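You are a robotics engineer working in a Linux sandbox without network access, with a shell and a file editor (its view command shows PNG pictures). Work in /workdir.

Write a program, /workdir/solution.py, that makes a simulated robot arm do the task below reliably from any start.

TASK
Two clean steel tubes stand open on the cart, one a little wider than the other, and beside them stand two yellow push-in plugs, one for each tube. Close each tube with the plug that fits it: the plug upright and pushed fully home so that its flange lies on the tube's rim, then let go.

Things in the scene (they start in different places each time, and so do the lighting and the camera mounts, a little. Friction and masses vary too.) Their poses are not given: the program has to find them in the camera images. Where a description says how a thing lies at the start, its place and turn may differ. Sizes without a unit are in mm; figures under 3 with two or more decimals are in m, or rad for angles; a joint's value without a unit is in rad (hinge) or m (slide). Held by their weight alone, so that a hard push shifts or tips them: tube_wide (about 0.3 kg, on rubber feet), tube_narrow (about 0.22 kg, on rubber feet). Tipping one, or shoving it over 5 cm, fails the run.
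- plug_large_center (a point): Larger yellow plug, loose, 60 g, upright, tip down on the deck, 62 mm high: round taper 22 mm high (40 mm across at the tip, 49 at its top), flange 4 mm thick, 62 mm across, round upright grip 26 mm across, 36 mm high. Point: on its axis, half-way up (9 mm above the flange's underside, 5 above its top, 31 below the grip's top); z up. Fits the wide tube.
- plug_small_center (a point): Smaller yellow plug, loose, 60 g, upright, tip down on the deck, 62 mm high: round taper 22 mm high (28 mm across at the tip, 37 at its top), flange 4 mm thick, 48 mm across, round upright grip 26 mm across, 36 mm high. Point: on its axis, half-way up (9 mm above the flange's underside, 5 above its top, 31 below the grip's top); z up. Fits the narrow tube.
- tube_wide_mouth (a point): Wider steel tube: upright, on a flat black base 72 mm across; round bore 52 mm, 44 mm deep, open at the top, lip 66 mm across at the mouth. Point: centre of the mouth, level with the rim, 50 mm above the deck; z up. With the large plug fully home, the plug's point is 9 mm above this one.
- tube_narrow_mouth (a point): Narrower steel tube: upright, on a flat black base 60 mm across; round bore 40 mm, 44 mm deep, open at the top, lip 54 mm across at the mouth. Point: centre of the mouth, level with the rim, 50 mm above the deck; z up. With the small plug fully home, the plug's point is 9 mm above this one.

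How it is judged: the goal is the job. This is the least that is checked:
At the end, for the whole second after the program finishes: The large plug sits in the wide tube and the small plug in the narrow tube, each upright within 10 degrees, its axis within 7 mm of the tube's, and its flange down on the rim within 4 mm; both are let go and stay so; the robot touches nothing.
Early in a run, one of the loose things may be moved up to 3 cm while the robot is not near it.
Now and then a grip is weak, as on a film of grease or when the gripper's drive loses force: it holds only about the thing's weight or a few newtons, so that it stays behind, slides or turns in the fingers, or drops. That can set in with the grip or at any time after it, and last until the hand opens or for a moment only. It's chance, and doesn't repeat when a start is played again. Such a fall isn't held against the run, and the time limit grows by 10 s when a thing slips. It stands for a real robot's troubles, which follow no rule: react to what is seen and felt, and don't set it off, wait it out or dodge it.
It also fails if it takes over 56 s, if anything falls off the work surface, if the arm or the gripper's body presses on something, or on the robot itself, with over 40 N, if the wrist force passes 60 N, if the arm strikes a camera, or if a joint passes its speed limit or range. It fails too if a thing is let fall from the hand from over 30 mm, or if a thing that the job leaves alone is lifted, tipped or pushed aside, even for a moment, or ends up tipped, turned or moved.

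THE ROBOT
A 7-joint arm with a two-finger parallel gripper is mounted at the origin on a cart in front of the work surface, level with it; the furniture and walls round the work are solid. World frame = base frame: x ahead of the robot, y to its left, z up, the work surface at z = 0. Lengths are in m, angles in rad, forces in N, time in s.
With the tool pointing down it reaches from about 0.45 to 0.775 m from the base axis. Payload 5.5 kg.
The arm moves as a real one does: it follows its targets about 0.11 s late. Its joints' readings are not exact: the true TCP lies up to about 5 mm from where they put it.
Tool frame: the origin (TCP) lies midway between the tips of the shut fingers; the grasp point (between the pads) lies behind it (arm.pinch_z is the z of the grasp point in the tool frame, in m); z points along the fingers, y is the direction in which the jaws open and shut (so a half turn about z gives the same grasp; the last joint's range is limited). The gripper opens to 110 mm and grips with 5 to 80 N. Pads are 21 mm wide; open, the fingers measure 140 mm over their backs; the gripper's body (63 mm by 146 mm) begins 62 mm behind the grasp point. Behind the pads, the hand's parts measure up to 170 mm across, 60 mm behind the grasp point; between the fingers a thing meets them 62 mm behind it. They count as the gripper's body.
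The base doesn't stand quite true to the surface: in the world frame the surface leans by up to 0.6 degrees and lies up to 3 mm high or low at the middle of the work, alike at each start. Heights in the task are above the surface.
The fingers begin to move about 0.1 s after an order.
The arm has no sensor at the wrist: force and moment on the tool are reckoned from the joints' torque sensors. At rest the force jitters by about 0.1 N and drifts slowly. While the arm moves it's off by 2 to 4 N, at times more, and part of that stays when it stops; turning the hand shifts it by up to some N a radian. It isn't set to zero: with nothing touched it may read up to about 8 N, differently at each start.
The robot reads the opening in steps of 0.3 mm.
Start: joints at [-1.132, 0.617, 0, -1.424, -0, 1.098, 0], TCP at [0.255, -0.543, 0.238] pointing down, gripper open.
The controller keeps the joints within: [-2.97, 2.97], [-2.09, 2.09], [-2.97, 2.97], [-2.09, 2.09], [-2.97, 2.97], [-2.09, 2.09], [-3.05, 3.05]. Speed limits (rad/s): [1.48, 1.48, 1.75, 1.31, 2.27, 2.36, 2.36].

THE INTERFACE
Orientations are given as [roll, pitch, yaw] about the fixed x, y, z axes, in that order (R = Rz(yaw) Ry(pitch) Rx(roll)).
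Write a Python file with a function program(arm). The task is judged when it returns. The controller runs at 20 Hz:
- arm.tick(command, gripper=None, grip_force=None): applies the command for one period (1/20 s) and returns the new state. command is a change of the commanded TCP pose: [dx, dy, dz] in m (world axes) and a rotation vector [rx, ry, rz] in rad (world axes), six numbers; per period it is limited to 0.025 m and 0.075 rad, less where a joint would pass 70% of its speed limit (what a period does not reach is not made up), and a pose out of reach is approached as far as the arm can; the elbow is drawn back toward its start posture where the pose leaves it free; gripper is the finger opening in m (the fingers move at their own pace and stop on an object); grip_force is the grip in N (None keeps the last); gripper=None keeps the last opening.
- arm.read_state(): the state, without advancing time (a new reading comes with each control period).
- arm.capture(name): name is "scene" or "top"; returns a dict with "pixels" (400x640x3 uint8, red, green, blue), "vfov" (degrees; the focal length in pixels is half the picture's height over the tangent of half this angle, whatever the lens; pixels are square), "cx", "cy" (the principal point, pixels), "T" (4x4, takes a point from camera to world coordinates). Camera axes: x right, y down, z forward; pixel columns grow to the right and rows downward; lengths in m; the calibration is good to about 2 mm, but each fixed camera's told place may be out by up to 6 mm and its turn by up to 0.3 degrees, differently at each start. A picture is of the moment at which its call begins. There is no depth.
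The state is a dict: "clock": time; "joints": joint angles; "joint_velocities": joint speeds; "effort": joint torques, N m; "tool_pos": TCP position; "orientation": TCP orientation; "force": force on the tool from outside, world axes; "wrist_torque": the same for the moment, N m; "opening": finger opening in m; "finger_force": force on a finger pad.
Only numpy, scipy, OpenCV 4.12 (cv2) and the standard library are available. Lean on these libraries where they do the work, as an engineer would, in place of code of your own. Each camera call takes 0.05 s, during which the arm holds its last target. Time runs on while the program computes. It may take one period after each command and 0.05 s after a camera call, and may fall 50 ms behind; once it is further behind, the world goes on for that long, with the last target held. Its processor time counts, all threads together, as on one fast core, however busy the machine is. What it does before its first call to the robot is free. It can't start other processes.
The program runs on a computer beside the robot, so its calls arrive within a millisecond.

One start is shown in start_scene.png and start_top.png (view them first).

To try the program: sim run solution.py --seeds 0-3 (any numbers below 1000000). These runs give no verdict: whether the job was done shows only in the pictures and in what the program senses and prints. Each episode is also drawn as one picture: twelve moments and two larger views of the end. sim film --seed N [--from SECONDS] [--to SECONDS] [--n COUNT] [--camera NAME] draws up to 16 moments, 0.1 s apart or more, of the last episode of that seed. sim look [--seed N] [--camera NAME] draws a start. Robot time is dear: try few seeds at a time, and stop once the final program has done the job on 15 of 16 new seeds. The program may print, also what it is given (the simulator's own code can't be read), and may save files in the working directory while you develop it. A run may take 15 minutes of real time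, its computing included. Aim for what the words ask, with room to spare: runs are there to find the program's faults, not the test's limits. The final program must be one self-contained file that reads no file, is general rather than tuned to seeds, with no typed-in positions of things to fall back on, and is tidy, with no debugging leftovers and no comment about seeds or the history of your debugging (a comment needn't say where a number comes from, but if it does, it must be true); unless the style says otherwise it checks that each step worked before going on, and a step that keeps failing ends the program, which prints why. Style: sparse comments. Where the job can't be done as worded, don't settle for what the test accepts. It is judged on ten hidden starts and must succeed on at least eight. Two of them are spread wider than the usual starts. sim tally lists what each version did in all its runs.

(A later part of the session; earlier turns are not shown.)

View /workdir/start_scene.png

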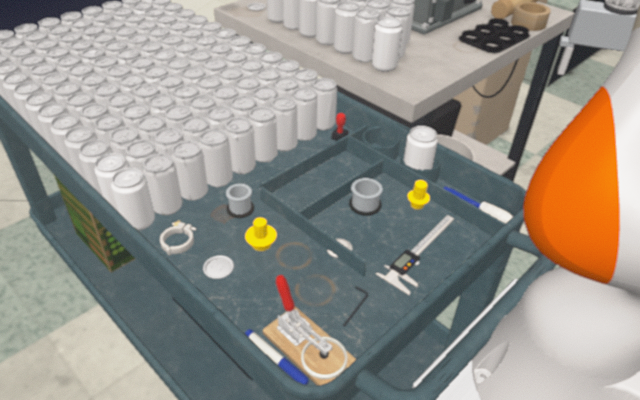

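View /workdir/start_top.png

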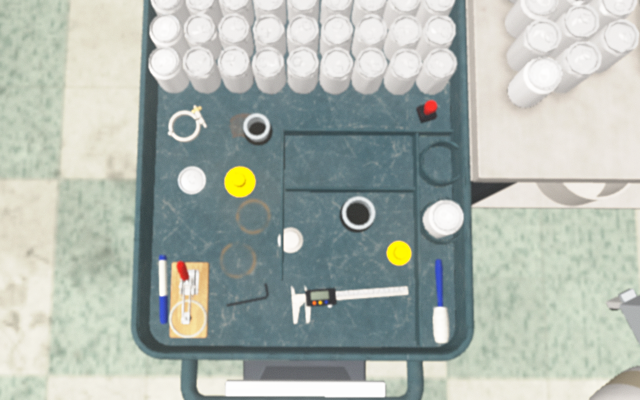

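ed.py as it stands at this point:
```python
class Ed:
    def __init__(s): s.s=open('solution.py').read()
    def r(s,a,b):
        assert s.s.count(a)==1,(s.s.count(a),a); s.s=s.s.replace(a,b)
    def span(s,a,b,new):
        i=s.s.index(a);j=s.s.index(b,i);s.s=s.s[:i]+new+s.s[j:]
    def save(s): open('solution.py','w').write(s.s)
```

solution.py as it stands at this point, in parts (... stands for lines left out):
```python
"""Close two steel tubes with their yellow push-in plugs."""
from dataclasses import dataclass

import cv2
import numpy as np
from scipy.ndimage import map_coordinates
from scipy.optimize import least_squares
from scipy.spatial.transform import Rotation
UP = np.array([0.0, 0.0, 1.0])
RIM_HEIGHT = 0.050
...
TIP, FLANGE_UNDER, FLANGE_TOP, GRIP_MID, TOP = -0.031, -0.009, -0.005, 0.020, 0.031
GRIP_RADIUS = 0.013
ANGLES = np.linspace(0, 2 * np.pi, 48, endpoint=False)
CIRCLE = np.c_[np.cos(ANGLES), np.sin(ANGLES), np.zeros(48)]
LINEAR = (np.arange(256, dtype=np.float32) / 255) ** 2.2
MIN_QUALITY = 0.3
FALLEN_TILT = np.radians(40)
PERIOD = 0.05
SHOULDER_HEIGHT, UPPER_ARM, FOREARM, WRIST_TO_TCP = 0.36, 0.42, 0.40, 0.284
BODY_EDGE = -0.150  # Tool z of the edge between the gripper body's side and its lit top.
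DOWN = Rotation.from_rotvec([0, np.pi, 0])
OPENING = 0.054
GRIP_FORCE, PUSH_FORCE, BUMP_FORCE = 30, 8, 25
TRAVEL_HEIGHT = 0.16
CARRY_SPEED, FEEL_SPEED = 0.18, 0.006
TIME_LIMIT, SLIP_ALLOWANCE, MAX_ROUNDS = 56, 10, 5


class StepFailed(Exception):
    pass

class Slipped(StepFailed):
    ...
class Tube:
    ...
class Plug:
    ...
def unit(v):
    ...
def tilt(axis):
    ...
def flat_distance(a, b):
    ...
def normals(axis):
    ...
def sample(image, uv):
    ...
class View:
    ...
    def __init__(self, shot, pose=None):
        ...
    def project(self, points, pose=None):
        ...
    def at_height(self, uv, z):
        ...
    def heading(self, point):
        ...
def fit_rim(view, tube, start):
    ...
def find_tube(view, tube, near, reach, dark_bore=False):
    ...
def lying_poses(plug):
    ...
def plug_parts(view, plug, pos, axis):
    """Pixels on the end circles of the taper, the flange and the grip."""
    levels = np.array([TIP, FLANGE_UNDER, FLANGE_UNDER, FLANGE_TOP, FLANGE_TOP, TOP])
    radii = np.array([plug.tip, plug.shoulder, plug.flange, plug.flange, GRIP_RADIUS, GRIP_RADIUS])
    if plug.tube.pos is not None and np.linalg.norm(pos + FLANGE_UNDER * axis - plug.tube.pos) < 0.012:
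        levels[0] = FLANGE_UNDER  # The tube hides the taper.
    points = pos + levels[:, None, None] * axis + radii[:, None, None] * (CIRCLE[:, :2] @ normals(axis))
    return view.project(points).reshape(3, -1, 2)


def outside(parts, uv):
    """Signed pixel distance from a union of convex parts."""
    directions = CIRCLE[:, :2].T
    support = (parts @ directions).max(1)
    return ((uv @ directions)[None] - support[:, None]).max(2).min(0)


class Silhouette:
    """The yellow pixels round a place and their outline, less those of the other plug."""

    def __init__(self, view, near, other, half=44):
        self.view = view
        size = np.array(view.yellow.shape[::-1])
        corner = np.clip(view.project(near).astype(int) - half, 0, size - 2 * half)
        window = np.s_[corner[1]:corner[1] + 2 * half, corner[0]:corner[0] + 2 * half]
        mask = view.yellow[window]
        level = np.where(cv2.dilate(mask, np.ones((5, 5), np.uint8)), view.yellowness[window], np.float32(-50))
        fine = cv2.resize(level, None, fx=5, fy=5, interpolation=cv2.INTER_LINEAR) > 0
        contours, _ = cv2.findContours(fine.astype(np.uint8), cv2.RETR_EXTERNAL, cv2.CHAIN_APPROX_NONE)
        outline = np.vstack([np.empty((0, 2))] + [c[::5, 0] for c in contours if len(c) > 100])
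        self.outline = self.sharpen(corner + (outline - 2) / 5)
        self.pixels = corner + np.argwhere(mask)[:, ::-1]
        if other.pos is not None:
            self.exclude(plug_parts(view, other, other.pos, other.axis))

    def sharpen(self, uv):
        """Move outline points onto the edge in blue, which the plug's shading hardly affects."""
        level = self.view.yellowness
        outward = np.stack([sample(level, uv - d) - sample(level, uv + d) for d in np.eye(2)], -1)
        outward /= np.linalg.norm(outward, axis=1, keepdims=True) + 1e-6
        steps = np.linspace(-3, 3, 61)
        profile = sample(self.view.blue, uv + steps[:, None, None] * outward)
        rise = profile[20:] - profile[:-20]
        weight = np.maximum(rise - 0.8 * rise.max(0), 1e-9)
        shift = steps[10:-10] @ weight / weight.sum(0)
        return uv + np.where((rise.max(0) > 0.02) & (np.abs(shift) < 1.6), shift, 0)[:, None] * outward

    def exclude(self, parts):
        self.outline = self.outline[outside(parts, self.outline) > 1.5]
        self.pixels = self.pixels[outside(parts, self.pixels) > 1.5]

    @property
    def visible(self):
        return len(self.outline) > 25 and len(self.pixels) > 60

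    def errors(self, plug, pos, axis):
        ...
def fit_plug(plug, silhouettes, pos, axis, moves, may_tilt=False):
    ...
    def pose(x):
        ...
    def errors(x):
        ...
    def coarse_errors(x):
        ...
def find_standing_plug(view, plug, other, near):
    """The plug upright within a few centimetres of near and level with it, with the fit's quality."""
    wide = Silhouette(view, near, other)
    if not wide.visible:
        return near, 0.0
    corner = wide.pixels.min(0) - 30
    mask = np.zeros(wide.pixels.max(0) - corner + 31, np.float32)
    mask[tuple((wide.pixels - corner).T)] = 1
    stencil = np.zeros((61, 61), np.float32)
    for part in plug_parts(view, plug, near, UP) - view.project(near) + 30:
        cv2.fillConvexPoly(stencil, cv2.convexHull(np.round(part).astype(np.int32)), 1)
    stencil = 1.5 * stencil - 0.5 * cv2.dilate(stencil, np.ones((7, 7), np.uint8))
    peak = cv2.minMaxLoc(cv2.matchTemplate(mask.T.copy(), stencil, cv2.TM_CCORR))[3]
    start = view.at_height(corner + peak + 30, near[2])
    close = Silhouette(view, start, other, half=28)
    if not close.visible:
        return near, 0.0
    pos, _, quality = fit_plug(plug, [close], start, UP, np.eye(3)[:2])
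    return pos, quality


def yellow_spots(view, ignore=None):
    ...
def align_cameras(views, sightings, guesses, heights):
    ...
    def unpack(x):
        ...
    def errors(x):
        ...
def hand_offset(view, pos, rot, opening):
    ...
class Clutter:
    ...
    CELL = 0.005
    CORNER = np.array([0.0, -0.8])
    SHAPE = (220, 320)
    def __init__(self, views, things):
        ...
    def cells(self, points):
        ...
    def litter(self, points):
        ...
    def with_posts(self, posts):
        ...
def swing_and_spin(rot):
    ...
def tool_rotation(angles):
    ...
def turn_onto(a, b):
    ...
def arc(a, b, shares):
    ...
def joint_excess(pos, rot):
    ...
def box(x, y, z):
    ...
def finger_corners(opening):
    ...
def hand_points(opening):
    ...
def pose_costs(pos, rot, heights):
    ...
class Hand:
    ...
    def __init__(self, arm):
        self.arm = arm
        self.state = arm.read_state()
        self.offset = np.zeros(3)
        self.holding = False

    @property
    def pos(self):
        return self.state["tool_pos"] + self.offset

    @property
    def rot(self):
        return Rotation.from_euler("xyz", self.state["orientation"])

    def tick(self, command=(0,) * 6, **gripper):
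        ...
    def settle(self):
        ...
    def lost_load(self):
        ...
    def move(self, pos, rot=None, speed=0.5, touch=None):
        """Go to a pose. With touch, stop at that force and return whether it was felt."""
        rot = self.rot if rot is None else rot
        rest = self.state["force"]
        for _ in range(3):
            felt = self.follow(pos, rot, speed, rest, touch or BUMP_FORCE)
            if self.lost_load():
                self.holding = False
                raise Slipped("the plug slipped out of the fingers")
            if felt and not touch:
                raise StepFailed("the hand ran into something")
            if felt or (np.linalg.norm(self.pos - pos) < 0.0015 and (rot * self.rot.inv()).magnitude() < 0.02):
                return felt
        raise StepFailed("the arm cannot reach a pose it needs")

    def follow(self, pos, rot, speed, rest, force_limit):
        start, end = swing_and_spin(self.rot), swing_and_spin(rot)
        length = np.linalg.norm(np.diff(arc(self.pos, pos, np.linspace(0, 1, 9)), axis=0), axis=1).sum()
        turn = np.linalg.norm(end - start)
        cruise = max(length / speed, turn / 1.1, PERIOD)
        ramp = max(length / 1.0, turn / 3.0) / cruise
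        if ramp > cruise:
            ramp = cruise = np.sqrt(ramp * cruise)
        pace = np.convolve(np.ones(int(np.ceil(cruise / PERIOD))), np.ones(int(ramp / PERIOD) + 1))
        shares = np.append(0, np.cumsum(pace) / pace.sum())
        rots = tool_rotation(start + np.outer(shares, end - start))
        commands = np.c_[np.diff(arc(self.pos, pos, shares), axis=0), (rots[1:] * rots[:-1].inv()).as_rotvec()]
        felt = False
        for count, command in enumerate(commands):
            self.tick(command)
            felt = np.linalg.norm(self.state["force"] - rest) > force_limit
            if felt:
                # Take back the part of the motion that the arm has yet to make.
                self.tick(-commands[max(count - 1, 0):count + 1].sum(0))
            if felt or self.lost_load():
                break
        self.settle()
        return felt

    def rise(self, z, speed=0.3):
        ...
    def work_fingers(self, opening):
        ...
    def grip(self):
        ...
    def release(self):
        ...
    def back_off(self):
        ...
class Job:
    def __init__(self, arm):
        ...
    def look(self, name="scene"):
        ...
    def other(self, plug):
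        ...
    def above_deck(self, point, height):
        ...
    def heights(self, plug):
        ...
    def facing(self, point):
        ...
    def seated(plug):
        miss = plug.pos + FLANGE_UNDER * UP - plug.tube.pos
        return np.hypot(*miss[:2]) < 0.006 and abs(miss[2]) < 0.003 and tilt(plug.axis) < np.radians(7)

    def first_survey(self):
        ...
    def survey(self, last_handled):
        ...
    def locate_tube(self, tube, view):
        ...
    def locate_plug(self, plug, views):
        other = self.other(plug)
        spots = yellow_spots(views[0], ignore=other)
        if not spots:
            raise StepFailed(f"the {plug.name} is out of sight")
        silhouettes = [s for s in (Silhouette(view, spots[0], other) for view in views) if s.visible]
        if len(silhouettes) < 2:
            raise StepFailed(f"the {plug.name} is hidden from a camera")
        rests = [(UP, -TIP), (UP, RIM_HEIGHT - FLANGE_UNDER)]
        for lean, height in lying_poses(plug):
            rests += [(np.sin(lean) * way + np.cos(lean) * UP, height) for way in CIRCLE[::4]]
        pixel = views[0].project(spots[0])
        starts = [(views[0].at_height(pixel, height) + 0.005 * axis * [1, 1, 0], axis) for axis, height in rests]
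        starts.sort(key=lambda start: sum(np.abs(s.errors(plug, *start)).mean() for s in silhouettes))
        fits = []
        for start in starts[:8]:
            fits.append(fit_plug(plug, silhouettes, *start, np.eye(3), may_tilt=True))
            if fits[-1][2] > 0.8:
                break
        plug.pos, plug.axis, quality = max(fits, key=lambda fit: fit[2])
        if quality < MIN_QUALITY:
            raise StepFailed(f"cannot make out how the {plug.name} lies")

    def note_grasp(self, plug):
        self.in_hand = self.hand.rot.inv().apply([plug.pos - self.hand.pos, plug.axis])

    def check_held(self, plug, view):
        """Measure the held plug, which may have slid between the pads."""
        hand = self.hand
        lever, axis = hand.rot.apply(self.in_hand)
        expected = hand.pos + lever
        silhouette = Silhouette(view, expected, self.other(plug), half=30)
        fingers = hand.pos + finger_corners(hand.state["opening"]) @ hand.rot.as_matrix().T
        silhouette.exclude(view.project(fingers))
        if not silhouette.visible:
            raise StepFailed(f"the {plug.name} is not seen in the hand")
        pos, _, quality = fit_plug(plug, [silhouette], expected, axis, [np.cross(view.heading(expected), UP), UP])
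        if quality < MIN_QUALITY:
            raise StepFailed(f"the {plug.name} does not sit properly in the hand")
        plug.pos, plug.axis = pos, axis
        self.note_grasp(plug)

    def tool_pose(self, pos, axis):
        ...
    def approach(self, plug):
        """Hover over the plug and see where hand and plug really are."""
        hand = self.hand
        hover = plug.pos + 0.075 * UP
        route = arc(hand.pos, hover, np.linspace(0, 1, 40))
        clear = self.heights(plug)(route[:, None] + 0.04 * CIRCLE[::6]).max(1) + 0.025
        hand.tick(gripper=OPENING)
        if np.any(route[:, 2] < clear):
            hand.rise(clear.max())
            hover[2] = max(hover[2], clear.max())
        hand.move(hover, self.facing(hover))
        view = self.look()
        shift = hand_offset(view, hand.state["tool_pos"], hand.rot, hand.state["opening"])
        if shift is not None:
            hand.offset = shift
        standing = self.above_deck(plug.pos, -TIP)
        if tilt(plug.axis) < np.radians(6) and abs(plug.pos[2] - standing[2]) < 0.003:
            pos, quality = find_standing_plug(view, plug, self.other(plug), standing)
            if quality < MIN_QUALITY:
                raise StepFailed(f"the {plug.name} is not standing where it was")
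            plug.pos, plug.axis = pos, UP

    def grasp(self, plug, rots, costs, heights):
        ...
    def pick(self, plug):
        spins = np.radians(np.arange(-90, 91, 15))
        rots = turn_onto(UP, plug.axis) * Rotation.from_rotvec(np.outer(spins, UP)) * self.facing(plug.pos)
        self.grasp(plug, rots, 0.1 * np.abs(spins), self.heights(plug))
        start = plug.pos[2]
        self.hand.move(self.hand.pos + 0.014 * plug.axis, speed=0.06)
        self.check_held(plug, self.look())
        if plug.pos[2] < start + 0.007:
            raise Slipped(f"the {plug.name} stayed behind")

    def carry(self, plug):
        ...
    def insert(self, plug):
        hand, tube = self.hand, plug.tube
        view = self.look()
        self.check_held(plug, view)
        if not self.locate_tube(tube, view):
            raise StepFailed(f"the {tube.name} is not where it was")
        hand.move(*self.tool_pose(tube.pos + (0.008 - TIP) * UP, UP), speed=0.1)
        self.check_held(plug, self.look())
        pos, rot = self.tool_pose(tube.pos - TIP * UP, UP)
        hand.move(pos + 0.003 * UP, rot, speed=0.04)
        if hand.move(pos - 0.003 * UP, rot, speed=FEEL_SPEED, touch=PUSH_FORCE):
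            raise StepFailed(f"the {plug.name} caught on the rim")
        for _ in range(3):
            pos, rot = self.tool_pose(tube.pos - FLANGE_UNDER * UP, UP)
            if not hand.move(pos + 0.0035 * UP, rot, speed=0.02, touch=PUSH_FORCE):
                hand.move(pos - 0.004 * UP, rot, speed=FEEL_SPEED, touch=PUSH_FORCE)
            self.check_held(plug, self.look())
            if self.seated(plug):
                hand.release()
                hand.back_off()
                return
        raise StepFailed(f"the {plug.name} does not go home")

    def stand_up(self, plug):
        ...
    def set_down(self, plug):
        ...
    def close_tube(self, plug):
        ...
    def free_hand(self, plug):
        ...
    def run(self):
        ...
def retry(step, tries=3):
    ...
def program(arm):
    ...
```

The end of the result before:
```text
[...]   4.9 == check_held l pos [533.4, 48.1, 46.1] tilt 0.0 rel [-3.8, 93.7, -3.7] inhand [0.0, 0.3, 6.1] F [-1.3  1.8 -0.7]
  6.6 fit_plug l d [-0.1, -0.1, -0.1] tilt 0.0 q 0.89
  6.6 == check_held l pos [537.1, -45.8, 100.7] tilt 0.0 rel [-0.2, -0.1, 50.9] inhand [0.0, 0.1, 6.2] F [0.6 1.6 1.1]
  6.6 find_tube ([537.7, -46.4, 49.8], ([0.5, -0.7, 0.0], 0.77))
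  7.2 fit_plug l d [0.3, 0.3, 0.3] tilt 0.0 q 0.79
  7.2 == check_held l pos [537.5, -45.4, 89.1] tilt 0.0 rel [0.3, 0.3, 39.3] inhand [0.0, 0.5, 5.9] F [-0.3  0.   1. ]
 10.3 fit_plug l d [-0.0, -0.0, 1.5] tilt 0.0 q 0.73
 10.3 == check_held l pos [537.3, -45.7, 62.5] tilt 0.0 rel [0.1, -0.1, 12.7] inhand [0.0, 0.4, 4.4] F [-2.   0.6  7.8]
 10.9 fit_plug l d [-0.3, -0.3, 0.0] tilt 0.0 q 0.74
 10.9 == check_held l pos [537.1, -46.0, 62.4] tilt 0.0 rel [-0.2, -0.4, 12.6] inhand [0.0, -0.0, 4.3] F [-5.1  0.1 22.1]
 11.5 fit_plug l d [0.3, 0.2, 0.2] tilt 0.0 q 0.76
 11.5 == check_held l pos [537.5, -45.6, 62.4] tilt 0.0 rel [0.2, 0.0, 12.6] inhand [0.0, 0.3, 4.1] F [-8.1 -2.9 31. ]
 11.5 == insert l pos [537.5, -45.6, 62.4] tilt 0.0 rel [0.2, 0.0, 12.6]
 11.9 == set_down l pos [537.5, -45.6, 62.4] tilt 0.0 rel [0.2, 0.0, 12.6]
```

```bash
cd /workdir; cat > t4.py <<'E'
from solution import *
import pickle,sys
class Fake:
    pinch_z=-.0125
    def __init__(s,k): s.log,s.sh=pickle.load(open(f'data/run_{k}.pkl','rb'));s.i=0
    def read_state(s): return s.log[0]
    def capture(s,n): s.i+=1;return s.sh[s.i-1][2]
def draw(v,p,o,pos,axis,Z=6):
    s=Silhouette(v,pos,o,30);c=v.project(pos).astype(int)-30
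    im=cv2.resize(v.rgb[c[1]:c[1]+60,c[0]:c[0]+60,::-1].astype(np.uint8),None,fx=Z,fy=Z,interpolation=cv2.INTER_CUBIC)
    for q in s.outline: cv2.circle(im,tuple(((q-c+.5)*Z).astype(int).tolist()),1,(0,0,255),-1)
    for part in plug_parts(v,p,pos,axis): cv2.polylines(im,[cv2.convexHull(((part-c+.5)*Z).astype(np.int32))],True,(255,0,0))
    return im
if __name__=='__main__':
  rows=[]
  for k in sys.argv[1:]:
    a=Fake(k);j=Job(a);j.first_survey();L,S=j.plugs;ims=[]
    for i,z in ((1,None),(5,.039),(6,.009),(-1,.009),(-2,.009)):
        n,s,c=a.sh[i];ims.append(draw(View(c,j.camera_poses[n]),L,S,L.pos if z is None else L.tube.pos+z*UP,UP))
    rows.append(np.hstack(ims))
  cv2.imwrite('a.png',np.vstack(rows))
E
python3 t4.py 3306772 3442138 3458935;  python3 -c "
import pickle,numpy as np
log,sh=pickle.load(open('data/run_3458935.pkl','rb'))
for s in log:
  if 9<s['clock']<10.5 or 4<s['clock']<4.4: print('%.2f'%s['clock'],(s['tool_pos']*1e3).round(1),s['force'].round(1),round(s['opening']*1e3,1),round(s['finger_force'],1))"
```

View /workdir/a.png

```text
4.04 [531.   46.4  37.4] [-0.7  1.  -0.1] 54.1 0.0
4.09 [531.1  46.4  37.4] [-0.8  1.1  0.1] 54.1 0.0
4.14 [531.1  46.4  37.4] [-0.8  1.   0.1] 54.1 0.0
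4.19 [531.1  46.4  37.4] [-0.8  1.1  0.1] 44.8 0.0
4.24 [531.1  46.4  37.4] [-0.7  1.1  0.1] 28.1 0.0
4.29 [531.1  46.4  37.4] [-0.8  1.  -0.5] 25.4 29.9
4.34 [531.1  46.4  37.4] [-0.9  1.  -0.6] 25.4 29.9
4.39 [531.   46.4  37.4] [-0.9  0.9 -1.2] 25.4 29.9
9.04 [534.8 -47.4  79.9] [ 0.   0.5 -0.4] 25.4 29.9
9.09 [534.8 -47.4  79. ] [-0.2  0.7 -0.5] 25.4 29.9
9.14 [534.8 -47.4  78. ] [-0.1  0.5 -0.1] 25.4 29.9
9.19 [534.8 -47.4  77. ] [-0.4  0.6 -0.3] 25.4 29.9
9.24 [534.8 -47.4  76. ] [-0.5  0.4  0.1] 25.4 29.9
9.29 [534.8 -47.4  75.1] [-0.7  0.5  0. ] 25.4 29.9
9.34 [534.8 -47.4  74.1] [-0.9  0.6 -0.3] 25.4 29.9
9.39 [534.8 -47.4  73.1] [-0.9  0.5 -0.6] 25.4 29.9
9.44 [534.8 -47.4  72.2] [-0.8  0.6 -0.4] 25.4 29.9
9.49 [534.8 -47.4  71.2] [-0.7  0.5 -0.1] 25.4 29.9
9.54 [534.8 -47.4  70.2] [-0.5  0.6  0.3] 25.4 29.9
9.59 [534.8 -47.4  69.3] [-0.6  0.6 -0.1] 25.4 29.9
9.64 [534.8 -47.4  68.3] [-0.4  0.8 -0.7] 25.4 29.9
9.69 [534.7 -47.4  67.7] [-0.5  0.7 -0.3] 25.4 29.9
9.74 [534.7 -47.4  67.5] [-0.4  0.5 -0. ] 25.4 29.9
9.79 [534.7 -47.4  67.4] [-0.3  0.6  0.1] 25.4 29.9
9.84 [534.8 -47.4  67.4] [-0.3  0.6  0.2] 25.4 29.9
9.89 [534.8 -47.4  67.2] [-0.3  0.5  0.3] 25.4 29.9
9.94 [534.8 -47.4  67. ] [-0.3  0.6  0.5] 25.4 29.9
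9.99 [534.8 -47.4  66.7] [-0.4  0.7  0.5] 25.4 29.9
10.04 [534.8 -47.4  66.4] [-0.3  0.9  0.5] 25.4 29.9
10.09 [534.8 -47.4  66.2] [-0.8  0.8  3.2] 25.4 29.9
10.14 [534.9 -47.4  66. ] [-2.9  0.5 13.6] 25.4 30.0
10.19 [534.9 -47.5  65.9] [-4.9  0.5 21.5] 25.4 30.0
10.24 [534.9 -47.5  66. ] [-3.4  0.7 13.6] 25.4 30.0
10.29 [534.9 -47.4  66. ] [-2.5  0.7  9.3] 25.4 30.0
10.34 [534.9 -47.4  66. ] [-2.   0.6  7.8] 25.4 29.9
10.44 [534.9 -47.4  66. ] [-1.9  0.6  8. ] 25.4 29.9
10.49 [534.9 -47.4  66. ] [-2.4  0.3 11. ] 25.4 30.0
```

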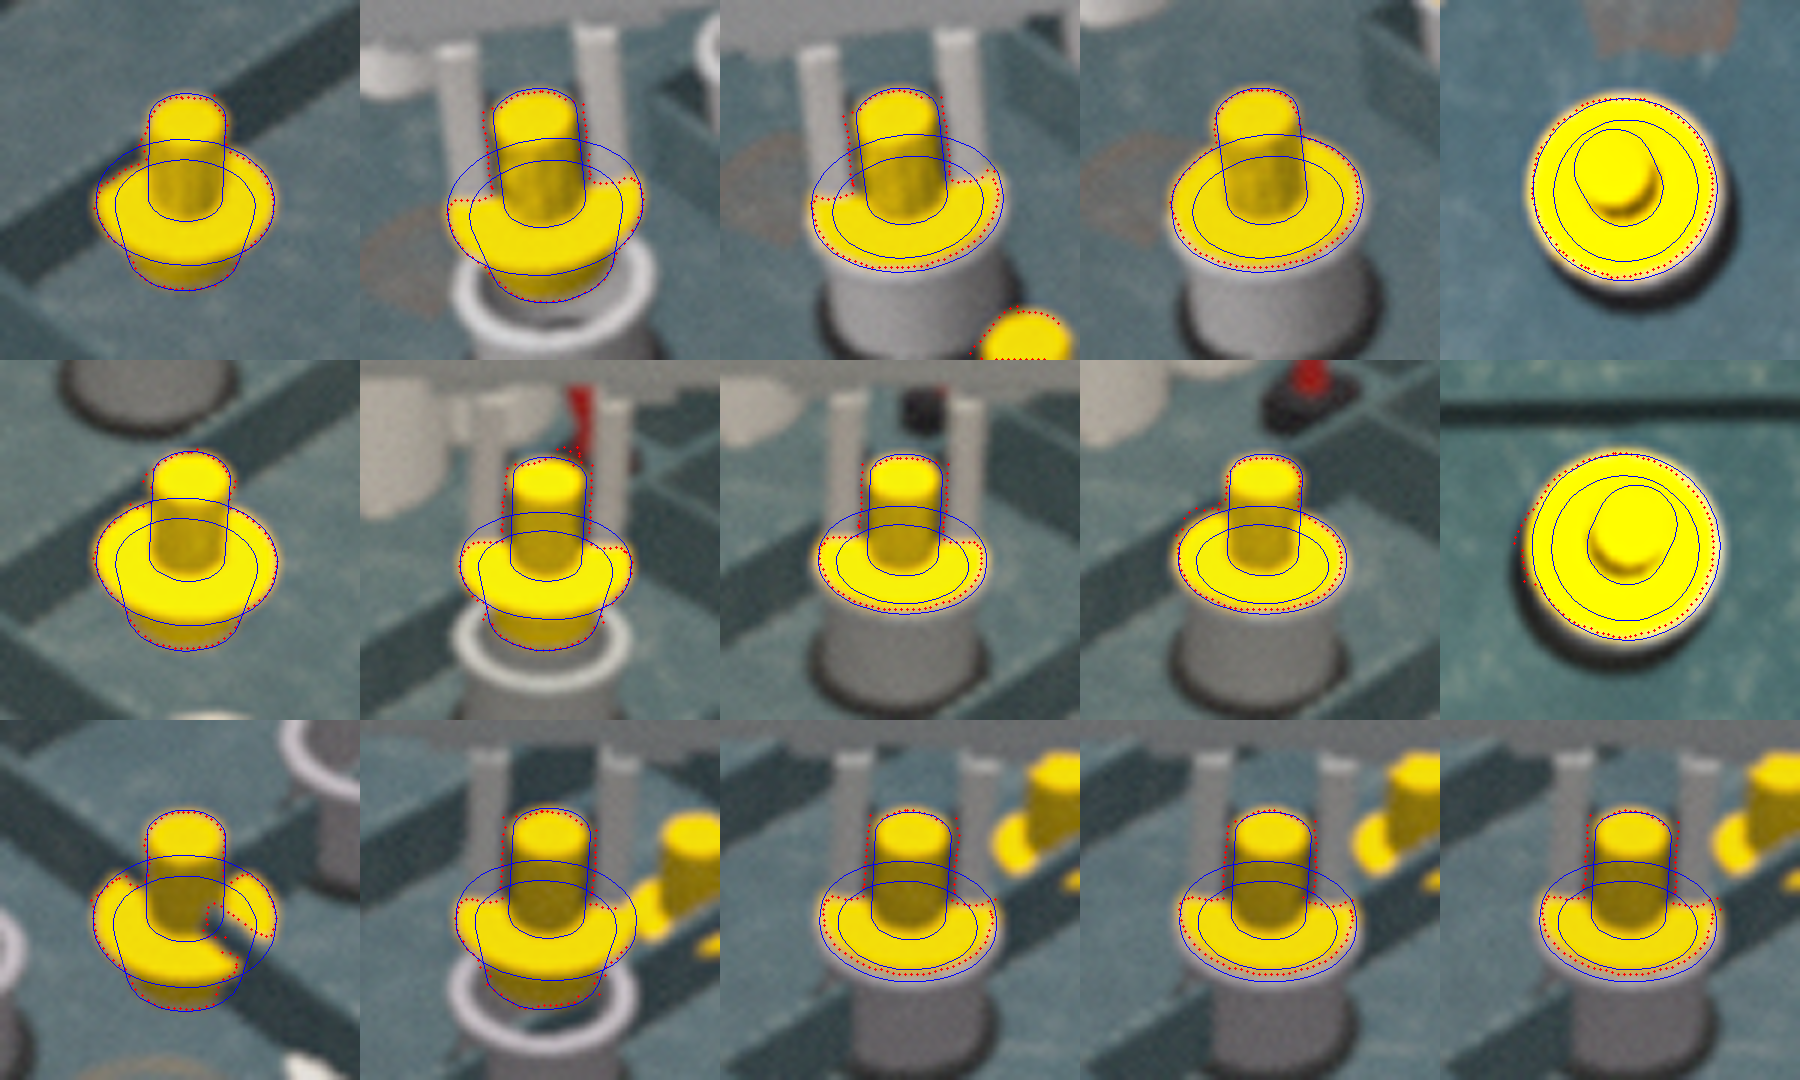

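```bash
cd /workdir; python3 - <<'E'
from ed import *
e=Ed()
e.r('''        levels[0] = FLANGE_UNDER  # The tube hides the taper.
''','''        # The tube hides the taper, and its bright rim outshines the flange's lower edge.
        levels[:3] = FLANGE_UNDER + 0.0015
        radii[2:4] -= 0.0007
''')
e.r("30, 8, 25","20, 7, 25")
e.r("0.18, 0.006","0.18, 0.005")
e.r("pos + 0.0035 * UP, rot, speed=0.02","pos + 0.0045 * UP, rot, speed=0.02")
e.r('''        self.holding = False

    @property
    def pos''','''        self.holding = False
        self.pressing = False
        self.free_force = self.state["force"]

    @property
    def load(self):
        return np.linalg.norm(self.state["force"] - self.free_force)

    @property
    def pos''')
e.r('''        rest = self.state["force"]
        for _ in range(3):
            felt = self.follow(pos, rot, speed, rest, touch or BUMP_FORCE)
''','''        if not self.pressing:
            self.free_force = self.state["force"]
        for _ in range(3):
            felt = self.pressing = self.follow(pos, rot, speed, touch or max(BUMP_FORCE, self.load + 5))
''')
e.r("speed, rest, force_limit","speed, force_limit")
e.r('np.linalg.norm(self.state["force"] - rest) > force_limit','self.load > force_limit')
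e.r('''abs(miss[2]) < 0.003 and tilt(plug.axis) < np.radians(7)
''','''abs(miss[2]) < 0.0035 and tilt(plug.axis) < np.radians(5)

    def standing(self, plug):
        return abs(plug.pos[2] - self.above_deck(plug.pos, -TIP)[2]) < 0.0035 and tilt(plug.axis) < np.radians(5)
''')
e.r('''            raise StepFailed(f"cannot make out how the {plug.name} lies")
''','''            raise StepFailed(f"cannot make out how the {plug.name} lies")
        if tilt(plug.axis) < np.radians(12):
            # A small tilt is hard to see, but it would also raise the plug.
            upright = replace(plug, pos=fit_plug(plug, silhouettes, plug.pos, UP, np.eye(3))[0], axis=UP)
            if self.seated(upright) or self.standing(upright):
                plug.pos, plug.axis = upright.pos, UP

    def track_standing(self, plug, view, min_quality):
        """Follow a standing plug that may have been moved; returns whether it was seen."""
        pos, quality = find_standing_plug(view, plug, self.other(plug), self.above_deck(plug.pos, -TIP))
        seen = quality > min_quality and flat_distance(pos, plug.pos) < 0.045
        if seen:
            plug.pos, plug.axis = pos, UP
        return seen

    def watch_other(self, plug, view):
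        if self.standing(self.other(plug)):
            self.track_standing(self.other(plug), view, 2 * MIN_QUALITY)
''')
e.r("import dataclass","import dataclass, replace")
e.r("if fits[-1][2] > 0.8:","if fits[-1][2] > 0.75:")
e.r('''        expected = hand.pos + lever
        silhouette = Silhouette(view, expected, self.other(plug), half=30)
''','''        expected = hand.pos + lever
        plug.pos, plug.axis = expected, axis
        self.watch_other(plug, view)
        silhouette = Silhouette(view, expected, self.other(plug))
        silhouette.keep_near(plug_parts(view, plug, expected - 0.003 * UP, axis), 6)
''')
e.r('''        plug.pos, plug.axis = pos, axis
        self.note''','''        plug.pos = pos
        self.note''')
e.r('''    @property
    def visible''','''    def keep_near(self, parts, pixels):
        self.outline = self.outline[outside(parts, self.outline) < pixels]

    @property
    def visible''')
e.r('''    close = Silhouette(view, start, other, half=28)
''','''    close = Silhouette(view, start, other)
    close.keep_near(plug_parts(view, plug, start, UP), 6)
''')
e.r('''other, half=44):
        self.view = view
''','''other):
        self.view = view
        half = 44
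''')
e.span("        standing = self.above_deck(plug.pos, -TIP)","    def grasp",'''        self.watch_other(plug, view)
        if self.standing(plug) and not self.track_standing(plug, view, MIN_QUALITY):
            raise StepFailed(f"the {plug.name} is not standing where it was")

''')
e.r('''start + 0.007:
''','''start + 0.007:
            self.hand.release()
''')
e.save()
E
rm data/log_*; cat solution.py dbg_tail.py > dev.py; sim run dev.py --seeds 2-7; grep -h -B2 '== insert' data/log_* | cut -c1-150
```

```text
seed 2: ran (28.95 s, 0.1 s of it while the program computed)
  peaks (forces smoothed over 0.04 s; joint_speed as a share of its limit): {'wrist_N': 10.13, 'joint_speed': 0.57}
  printed:
    Both tubes are closed.
    id 3306772
      2.2 hand_offset [2.9, 4.2, -1.7]
     13.9 hand_offset [2.8, 4.8, -0.8]
     27.6 == survey l pos [590.3, 146.4, 58.1] tilt 0.0 rel [0.0, 1.3, 9.5] | s pos [635.1, 12.8, 57.0] tilt 0.0 rel [1.6, 0.1, 8.4]
seed 3: ran (29.18 s, 0.08 s of it while the program computed)
  peaks (forces smoothed over 0.04 s; joint_speed as a share of its limit): {'wrist_N': 16.69, 'joint_speed': 0.54}
  printed:
    Both tubes are closed.
    id 3458935
      2.4 hand_offset [1.9, 1.6, 0.4]
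     13.0 hand_offset [3.0, 1.8, 0.9]
     27.8 == survey l pos [538.5, -46.2, 59.1] tilt 0.0 rel [1.3, -0.6, 9.3] | s pos [553.1, 136.5, 58.5] tilt 0.0 rel [-1.0, 1.2, 8.9]
seed 4: ran (28.97 s, 0.07 s of it while the program computed)
  peaks (forces smoothed over 0.04 s; joint_speed as a share of its limit): {'wrist_N': 18.75, 'joint_speed': 0.6}
  printed:
    Both tubes are closed.
    id 3460752
      2.0 hand_offset [-0.1, 1.9, -2.6]
     14.4 hand_offset [-1.2, 1.7, -2.2]
     27.6 == survey l pos [613.6, 83.8, 59.3] tilt 0.0 rel [-1.1, 1.5, 9.5] | s pos [490.1, -5.6, 59.7] tilt 0.0 rel [0.6, -0.0, 9.2]
seed 5: ran (30.38 s, 0.23 s of it while the program computed)
  peaks (forces smoothed over 0.04 s; joint_speed as a share of its limit): {'wrist_N': 10.38, 'joint_speed': 0.69}
  printed:
    Both tubes are closed.
    id 3196717
      2.9 hand_offset [2.6, 2.4, 0.0]
     15.7 hand_offset [2.7, 2.3, 0.0]
     28.8 == survey l pos [602.7, -185.0, 59.9] tilt 0.0 rel [-0.9, -0.9, 9.6] | s pos [590.6, 59.9, 58.1] tilt 0.0 rel [-0.3, 0.0, 8.4]
seed 6: ran (30.44 s, 0.09 s of it while the program computed)
  peaks (forces smoothed over 0.04 s; joint_speed as a share of its limit): {'wrist_N': 11.36, 'joint_speed': 0.53}
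  printed:
    Both tubes are closed.
    id 3275426
      2.3 hand_offset [5.3, 3.7, 0.0]
     14.8 hand_offset [3.7, 4.1, 0.4]
     29.0 == survey l pos [604.0, 129.9, 59.9] tilt 0.0 rel [-1.4, 1.7, 9.9] | s pos [610.3, -197.2, 59.6] tilt 0.0 rel [1.4, -1.2, 9.6]
seed 7: ran (29.42 s, 0.07 s of it while the program computed)
  peaks (forces smoothed over 0.04 s; joint_speed as a share of its limit): {'wrist_N': 13.49, 'joint_speed': 0.58}
  printed:
    Both tubes are closed.
    id 3449073
      2.7 hand_offset [0.1, 1.3, -1.2]
     13.9 hand_offset [0.6, 1.6, -1.3]
     28.0 == survey l pos [622.4, -9.1, 59.0] tilt 0.0 rel [-0.3, 1.9, 9.5] | s pos [624.5, 95.7, 58.2] tilt 0.0 rel [-0.6, 0.8, 8.7]
seed 2 drawn, picture: /workdir/pics/film_15_2.png
seed 3 drawn, picture: /workdir/pics/film_15_3.png
seed 4 drawn, picture: /workdir/pics/film_15_4.png
seed 5 drawn, picture: /workdir/pics/film_15_5.png
seed 6 drawn, picture: /workdir/pics/film_15_6.png
seed 7 drawn, picture: /workdir/pics/film_15_7.png
6 run
 12.8 fit_plug l d [-0.6, -0.5, -0.6] tilt 0.0 q 0.89
 12.8 == check_held l pos [603.1, -184.6, 60.3] tilt 0.0 rel [-0.5, -0.6, 10.0] inhand [0.0, 1.2, 6.4] F [-1.8 -1.9  4.8]
 13.7 == insert l pos [603.1, -184.6, 60.3] tilt 0.0 rel [-0.5, -0.6, 10.0]
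--
 24.8 fit_plug s d [-0.2, -0.2, 0.4] tilt 0.0 q 0.97
 24.8 == check_held s pos [590.8, 59.6, 58.1] tilt 0.0 rel [-0.1, -0.2, 8.4] inhand [0.0, 0.2, 7.9] F [-2.  -4.1  3.4]
 25.9 == insert s pos [590.8, 59.6, 58.1] tilt 0.0 rel [-0.1, -0.2, 8.4]
--
 12.5 fit_plug l d [0.3, 0.5, -0.7] tilt 0.0 q 1.00
 12.5 == check_held l pos [606.0, 128.5, 56.8] tilt 0.0 rel [0.7, 0.4, 6.9] inhand [0.0, 0.8, 8.5] F [-2.9 -0.2  6.6]
 13.5 == insert l pos [606.0, 128.5, 56.8] tilt 0.0 rel [0.7, 0.4, 6.9]
--
 25.5 fit_plug s d [0.2, 0.2, 0.0] tilt 0.0 q 0.94
 25.5 == check_held s pos [609.3, -195.9, 61.0] tilt 0.0 rel [0.4, 0.1, 11.0] inhand [0.0, 2.9, 6.5] F [-2.3  1.9  8.6]
 26.5 == insert s pos [609.3, -195.9, 61.0] tilt 0.0 rel [0.4, 0.1, 11.0]
--
 11.7 fit_plug l d [0.3, 0.5, -0.9] tilt 0.0 q 1.00
 11.7 == check_held l pos [590.7, 145.6, 57.1] tilt 0.0 rel [0.5, 0.5, 8.6] inhand [0.0, 1.2, 7.6] F [-0.7 -2.   1.8]
 12.7 == insert l pos [590.7, 145.6, 57.1] tilt 0.0 rel [0.5, 0.5, 8.6]
--
 23.7 fit_plug s d [0.6, 0.7, -0.8] tilt 0.0 q 1.00
 23.7 == check_held s pos [634.3, 13.4, 58.0] tilt 0.0 rel [0.8, 0.7, 9.4] inhand [0.0, 1.3, 7.3] F [-1.4 -1.   3.9]
 24.6 == insert s pos [634.3, 13.4, 58.0] tilt 0.0 rel [0.8, 0.7, 9.4]
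--
 11.6 fit_plug l d [0.3, 0.4, -0.4] tilt 0.0 q 0.98
 11.6 == check_held l pos [623.1, -10.6, 58.1] tilt 0.0 rel [0.5, 0.4, 8.6] inhand [0.0, 0.4, 7.7] F [-0.5 -1.3  7.3]
 12.6 == insert l pos [623.1, -10.6, 58.1] tilt 0.0 rel [0.5, 0.4, 8.6]
--
 24.0 fit_plug s d [0.1, 0.2, -0.2] tilt 0.0 q 1.00
 24.0 == check_held s pos [625.5, 95.0, 57.6] tilt 0.0 rel [0.3, 0.1, 8.0] inhand [0.0, -0.2, 7.5] F [ 0.4 -1.5  4.5]
 25.0 == insert s pos [625.5, 95.0, 57.6] tilt 0.0 rel [0.3, 0.1, 8.0]
--
 10.7 fit_plug l d [0.1, 0.1, -0.9] tilt 0.0 q 1.00
 10.7 == check_held l pos [537.5, -45.5, 60.2] tilt 0.0 rel [0.2, 0.1, 10.4] inhand [0.0, 0.7, 6.6] F [-3.3  0.6  9.3]
 11.7 == insert l pos [537.5, -45.5, 60.2] tilt 0.0 rel [0.2, 0.1, 10.4]
--
 23.7 fit_plug s d [0.2, 0.3, -0.4] tilt 0.0 q 0.98
 23.7 == check_held s pos [554.5, 135.6, 57.1] tilt 0.0 rel [0.4, 0.3, 7.5] inhand [0.0, -1.0, 8.4] F [0.  0.2 8.1]
 24.7 == insert s pos [554.5, 135.6, 57.1] tilt 0.0 rel [0.4, 0.3, 7.5]
--
 11.8 fit_plug l d [0.2, 0.2, -0.8] tilt 0.0 q 0.96
 11.8 == check_held l pos [615.0, 82.5, 57.9] tilt 0.0 rel [0.3, 0.2, 8.1] inhand [0.0, 0.2, 8.5] F [-3.3 -1.2  7.1]
 12.7 == insert l pos [615.0, 82.5, 57.9] tilt 0.0 rel [0.3, 0.2, 8.1]
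--
 23.5 fit_plug s d [0.1, 0.1, -0.8] tilt 0.0 q 1.00
 23.5 == check_held s pos [489.8, -5.5, 60.2] tilt 0.0 rel [0.2, 0.1, 9.6] inhand [0.0, 0.6, 6.7] F [-3.8  0.6 11.3]
 24.5 == insert s pos [489.8, -5.5, 60.2] tilt 0.0 rel [0.2, 0.1, 9.6]
```

View /workdir/pics/film_15_6.png

```bash
cd /workdir; cut -c1-170 data/log_3275426.txt; cat > t5.py <<'E'
from t4 import *
import glob
ims=[]
for f in sorted(glob.glob('data/run_*')):
    a=Fake(f[9:-4]);j=Job(a);j.first_survey();print(f,j.deck.round(4), min([s['finger_force'] for s in a.log if .02<s['opening']<.0258]))
    v=View(a.sh[0][2],j.camera_poses['top']);uv=v.project(np.dstack([j.clutter.xy,np.zeros(j.clutter.SHAPE)])).astype(np.float32)
    im=cv2.remap(a.sh[0][2]['pixels'][:,:,::-1].copy(),uv,None,1)//2;h=j.clutter.height
    im[h>0]=cv2.applyColorMap((h*1900).astype(np.uint8),2)[h>0];ims.append(cv2.resize(im[40:180,85:235][::-1,::-1],None,fx=3,fy=3))
cv2.imwrite('a.png',np.vstack([np.hstack(ims[:4]),np.hstack(ims[4:8])]))
E
python3 t5.py
```

View /workdir/a.png

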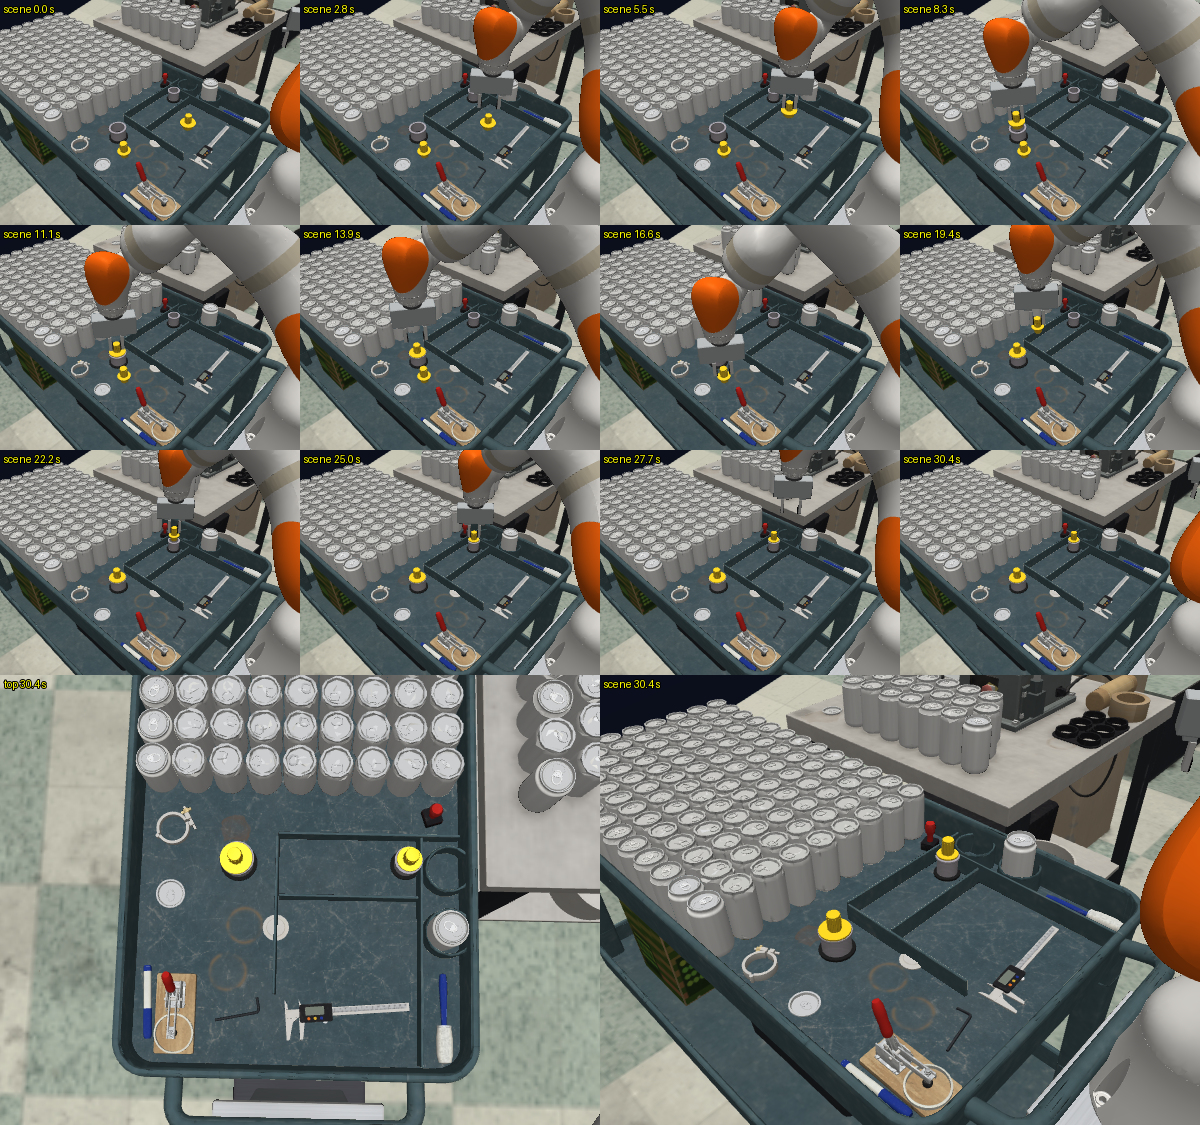

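```text
  0.0 fit_plug l d [-0.1, -1.4, 0.0] tilt 0.0 q 1.00
  0.0 find_tube ([600.8, 124.5, 50.0], ([77.2, 120.8, 0.0], 1.0))
  0.0 fit_plug s d [1.1, -0.9, 0.0] tilt 0.0 q 1.00
  0.0 find_tube ([604.6, -199.3, 50.0], ([81.0, -203.0, 0.0], 1.0))
  0.0 fit_plug l d [-1.2, 2.6, 0.0] tilt 0.0 q 1.00
  0.0 fit_plug s d [-2.1, 1.6, 0.0] tilt 0.0 q 0.93
  0.0 fit_plug l d [-1.2, 2.6, 0.0] tilt 0.0 q 1.00
  0.0 find_tube ([609.1, 129.7, 50.0], ([8.2, 5.2, 0.0], 1.0))
  0.0 fit_plug s d [-2.1, 1.6, 0.0] tilt 0.0 q 0.93
  0.0 find_tube ([612.8, -195.3, 50.0], ([8.3, 4.1, 0.0], 0.92))
  0.0 == first_survey l pos [449.2, -94.5, 31.4] tilt 0.0 rel [-156.1, -222.7, -18.6] | s pos [519.9, 175.2, 31.1] tilt 0.0 rel [-88.9, 371.3, -18.9]
  2.3 hand_offset [5.3, 3.7, 0.0]
  2.3 fit_plug s d [-2.1, 1.5, 0.0] tilt 0.0 q 0.94
  2.3 fit_plug l d [-1.2, 2.6, 0.0] tilt 0.0 q 1.00
  2.3 == approach l pos [449.2, -94.8, 31.4] tilt 0.0 rel [-156.1, -223.0, -18.6]
  4.4 == grasp l pos [449.2, -94.8, 31.4] tilt 0.0 rel [-156.1, -223.0, -18.6]
  4.9 fit_plug s d [-2.0, 1.4, 0.0] tilt 0.0 q 0.98
  4.9 fit_plug l d [0.4, 0.3, 1.0] tilt 0.0 q 0.84
  4.9 == check_held l pos [449.7, -94.4, 46.3] tilt 0.0 rel [-155.7, -222.6, -3.6] inhand [0.0, 0.5, 6.5] F [-2.3  1.9 -2.1]
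  7.7 fit_plug s d [-2.0, 1.4, 0.0] tilt 0.0 q 0.94
  7.7 fit_plug l d [-0.1, -0.1, -1.1] tilt 0.0 q 0.90
  7.7 == check_held l pos [605.2, 128.0, 99.8] tilt 0.0 rel [-0.2, -0.1, 49.9] inhand [0.0, 0.3, 7.6] F [-2.2  1.6  0.3]
  7.7 find_tube ([605.3, 128.2, 49.9], ([-0.0, 0.0, 0.0], 0.77))
  8.2 fit_plug s d [-2.1, 1.5, 0.0] tilt 0.0 q 0.96
  8.2 fit_plug l d [-0.1, -0.1, -0.2] tilt 0.0 q 0.87
  8.2 == check_held l pos [605.3, 128.1, 88.8] tilt 0.0 rel [-0.1, -0.1, 38.9] inhand [0.0, 0.2, 7.8] F [-3.   2.   1.1]
 12.5 fit_plug s d [-2.1, 1.6, 0.0] tilt 0.0 q 0.94
 12.5 fit_plug l d [0.3, 0.5, -0.7] tilt 0.0 q 1.00
 12.5 == check_held l pos [606.0, 128.5, 56.8] tilt 0.0 rel [0.7, 0.4, 6.9] inhand [0.0, 0.8, 8.5] F [-2.9 -0.2  6.6]
 13.5 == insert l pos [606.0, 128.5, 56.8] tilt 0.0 rel [0.7, 0.4, 6.9]
 14.8 hand_offset [3.7, 4.1, 0.4]
 14.8 fit_plug s d [-2.0, 1.5, 0.0] tilt 0.0 q 0.95
 14.8 == approach s pos [520.3, 175.1, 31.1] tilt 0.0 rel [-88.6, 371.2, -18.9]
 16.7 == grasp s pos [520.3, 175.1, 31.1] tilt 0.0 rel [-88.5, 371.2, -18.9]
 17.3 fit_plug s d [0.2, 0.2, -0.2] tilt 0.0 q 1.00
 17.3 == check_held s pos [520.5, 175.3, 44.9] tilt 0.0 rel [-88.4, 371.4, -5.1] inhand [0.0, 0.3, 7.7] F [-2.4  2.8 -0.7]
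 20.9 fit_plug s d [1.1, 0.9, 2.0] tilt 0.0 q 0.93
 20.9 == check_held s pos [609.9, -195.2, 140.9] tilt 0.0 rel [1.0, 0.9, 90.9] inhand [0.0, 1.7, 5.7] F [-1.7  2.8 -0.5]
 20.9 find_tube ([608.8, -195.9, 50.0], ([-0.1, 0.1, 0.0], 0.88))
 21.9 fit_plug s d [0.8, 0.6, -0.8] tilt 0.0 q 0.90
 21.9 == check_held s pos [609.6, -195.4, 88.2] tilt 0.0 rel [0.7, 0.6, 38.2] inhand [0.0, 2.6, 6.5] F [-1.2  2.4  1.1]
 25.5 fit_plug s d [0.2, 0.2, 0.0] tilt 0.0 q 0.94
 25.5 == check_held s pos [609.3, -195.9, 61.0] tilt 0.0 rel [0.4, 0.1, 11.0] inhand [0.0, 2.9, 6.5] F [-2.3  1.9  8.6]
 26.5 == insert s pos [609.3, -195.9, 61.0] tilt 0.0 rel [0.4, 0.1, 11.0]
 29.0 fit_plug s d [-0.5, 0.2, 2.1] tilt 4.5 q 0.94
 29.0 fit_plug s d [0.5, -0.6, -1.5] tilt 0.0 q 0.92
 29.0 fit_plug l d [1.4, 0.2, 0.8] tilt 0.6 q 0.91
 29.0 fit_plug l d [-0.0, -0.0, 0.0] tilt 0.0 q 0.92
 29.0 == survey l pos [604.0, 129.9, 59.9] tilt 0.0 rel [-1.4, 1.7, 9.9] | s pos [610.3, -197.2, 59.6] tilt 0.0 rel [1.4, -1.2, 9.6]
data/run_3196717.pkl [-0.0028 -0.0025  0.0015] 19.987201988697052
data/run_3275426.pkl [-0.0025 -0.0002  0.0015] 19.88403674477013
data/run_3306772.pkl [-0.0036 -0.001   0.0008] 19.90555453041452
data/run_3442138.pkl [-0.003   0.0016  0.0015] 29.87036590464413
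data/run_3444671.pkl [-0.0034  0.0007  0.0014] 6.404183283448219
data/run_3449073.pkl [-0.0013  0.0008  0.0003] 19.93716448545456
data/run_3458935.pkl [-0.0005 -0.0007  0.    ] 19.894235525971453
data/run_3460752.pkl [-0.003  -0.0047  0.002 ] 19.98368740081787
```

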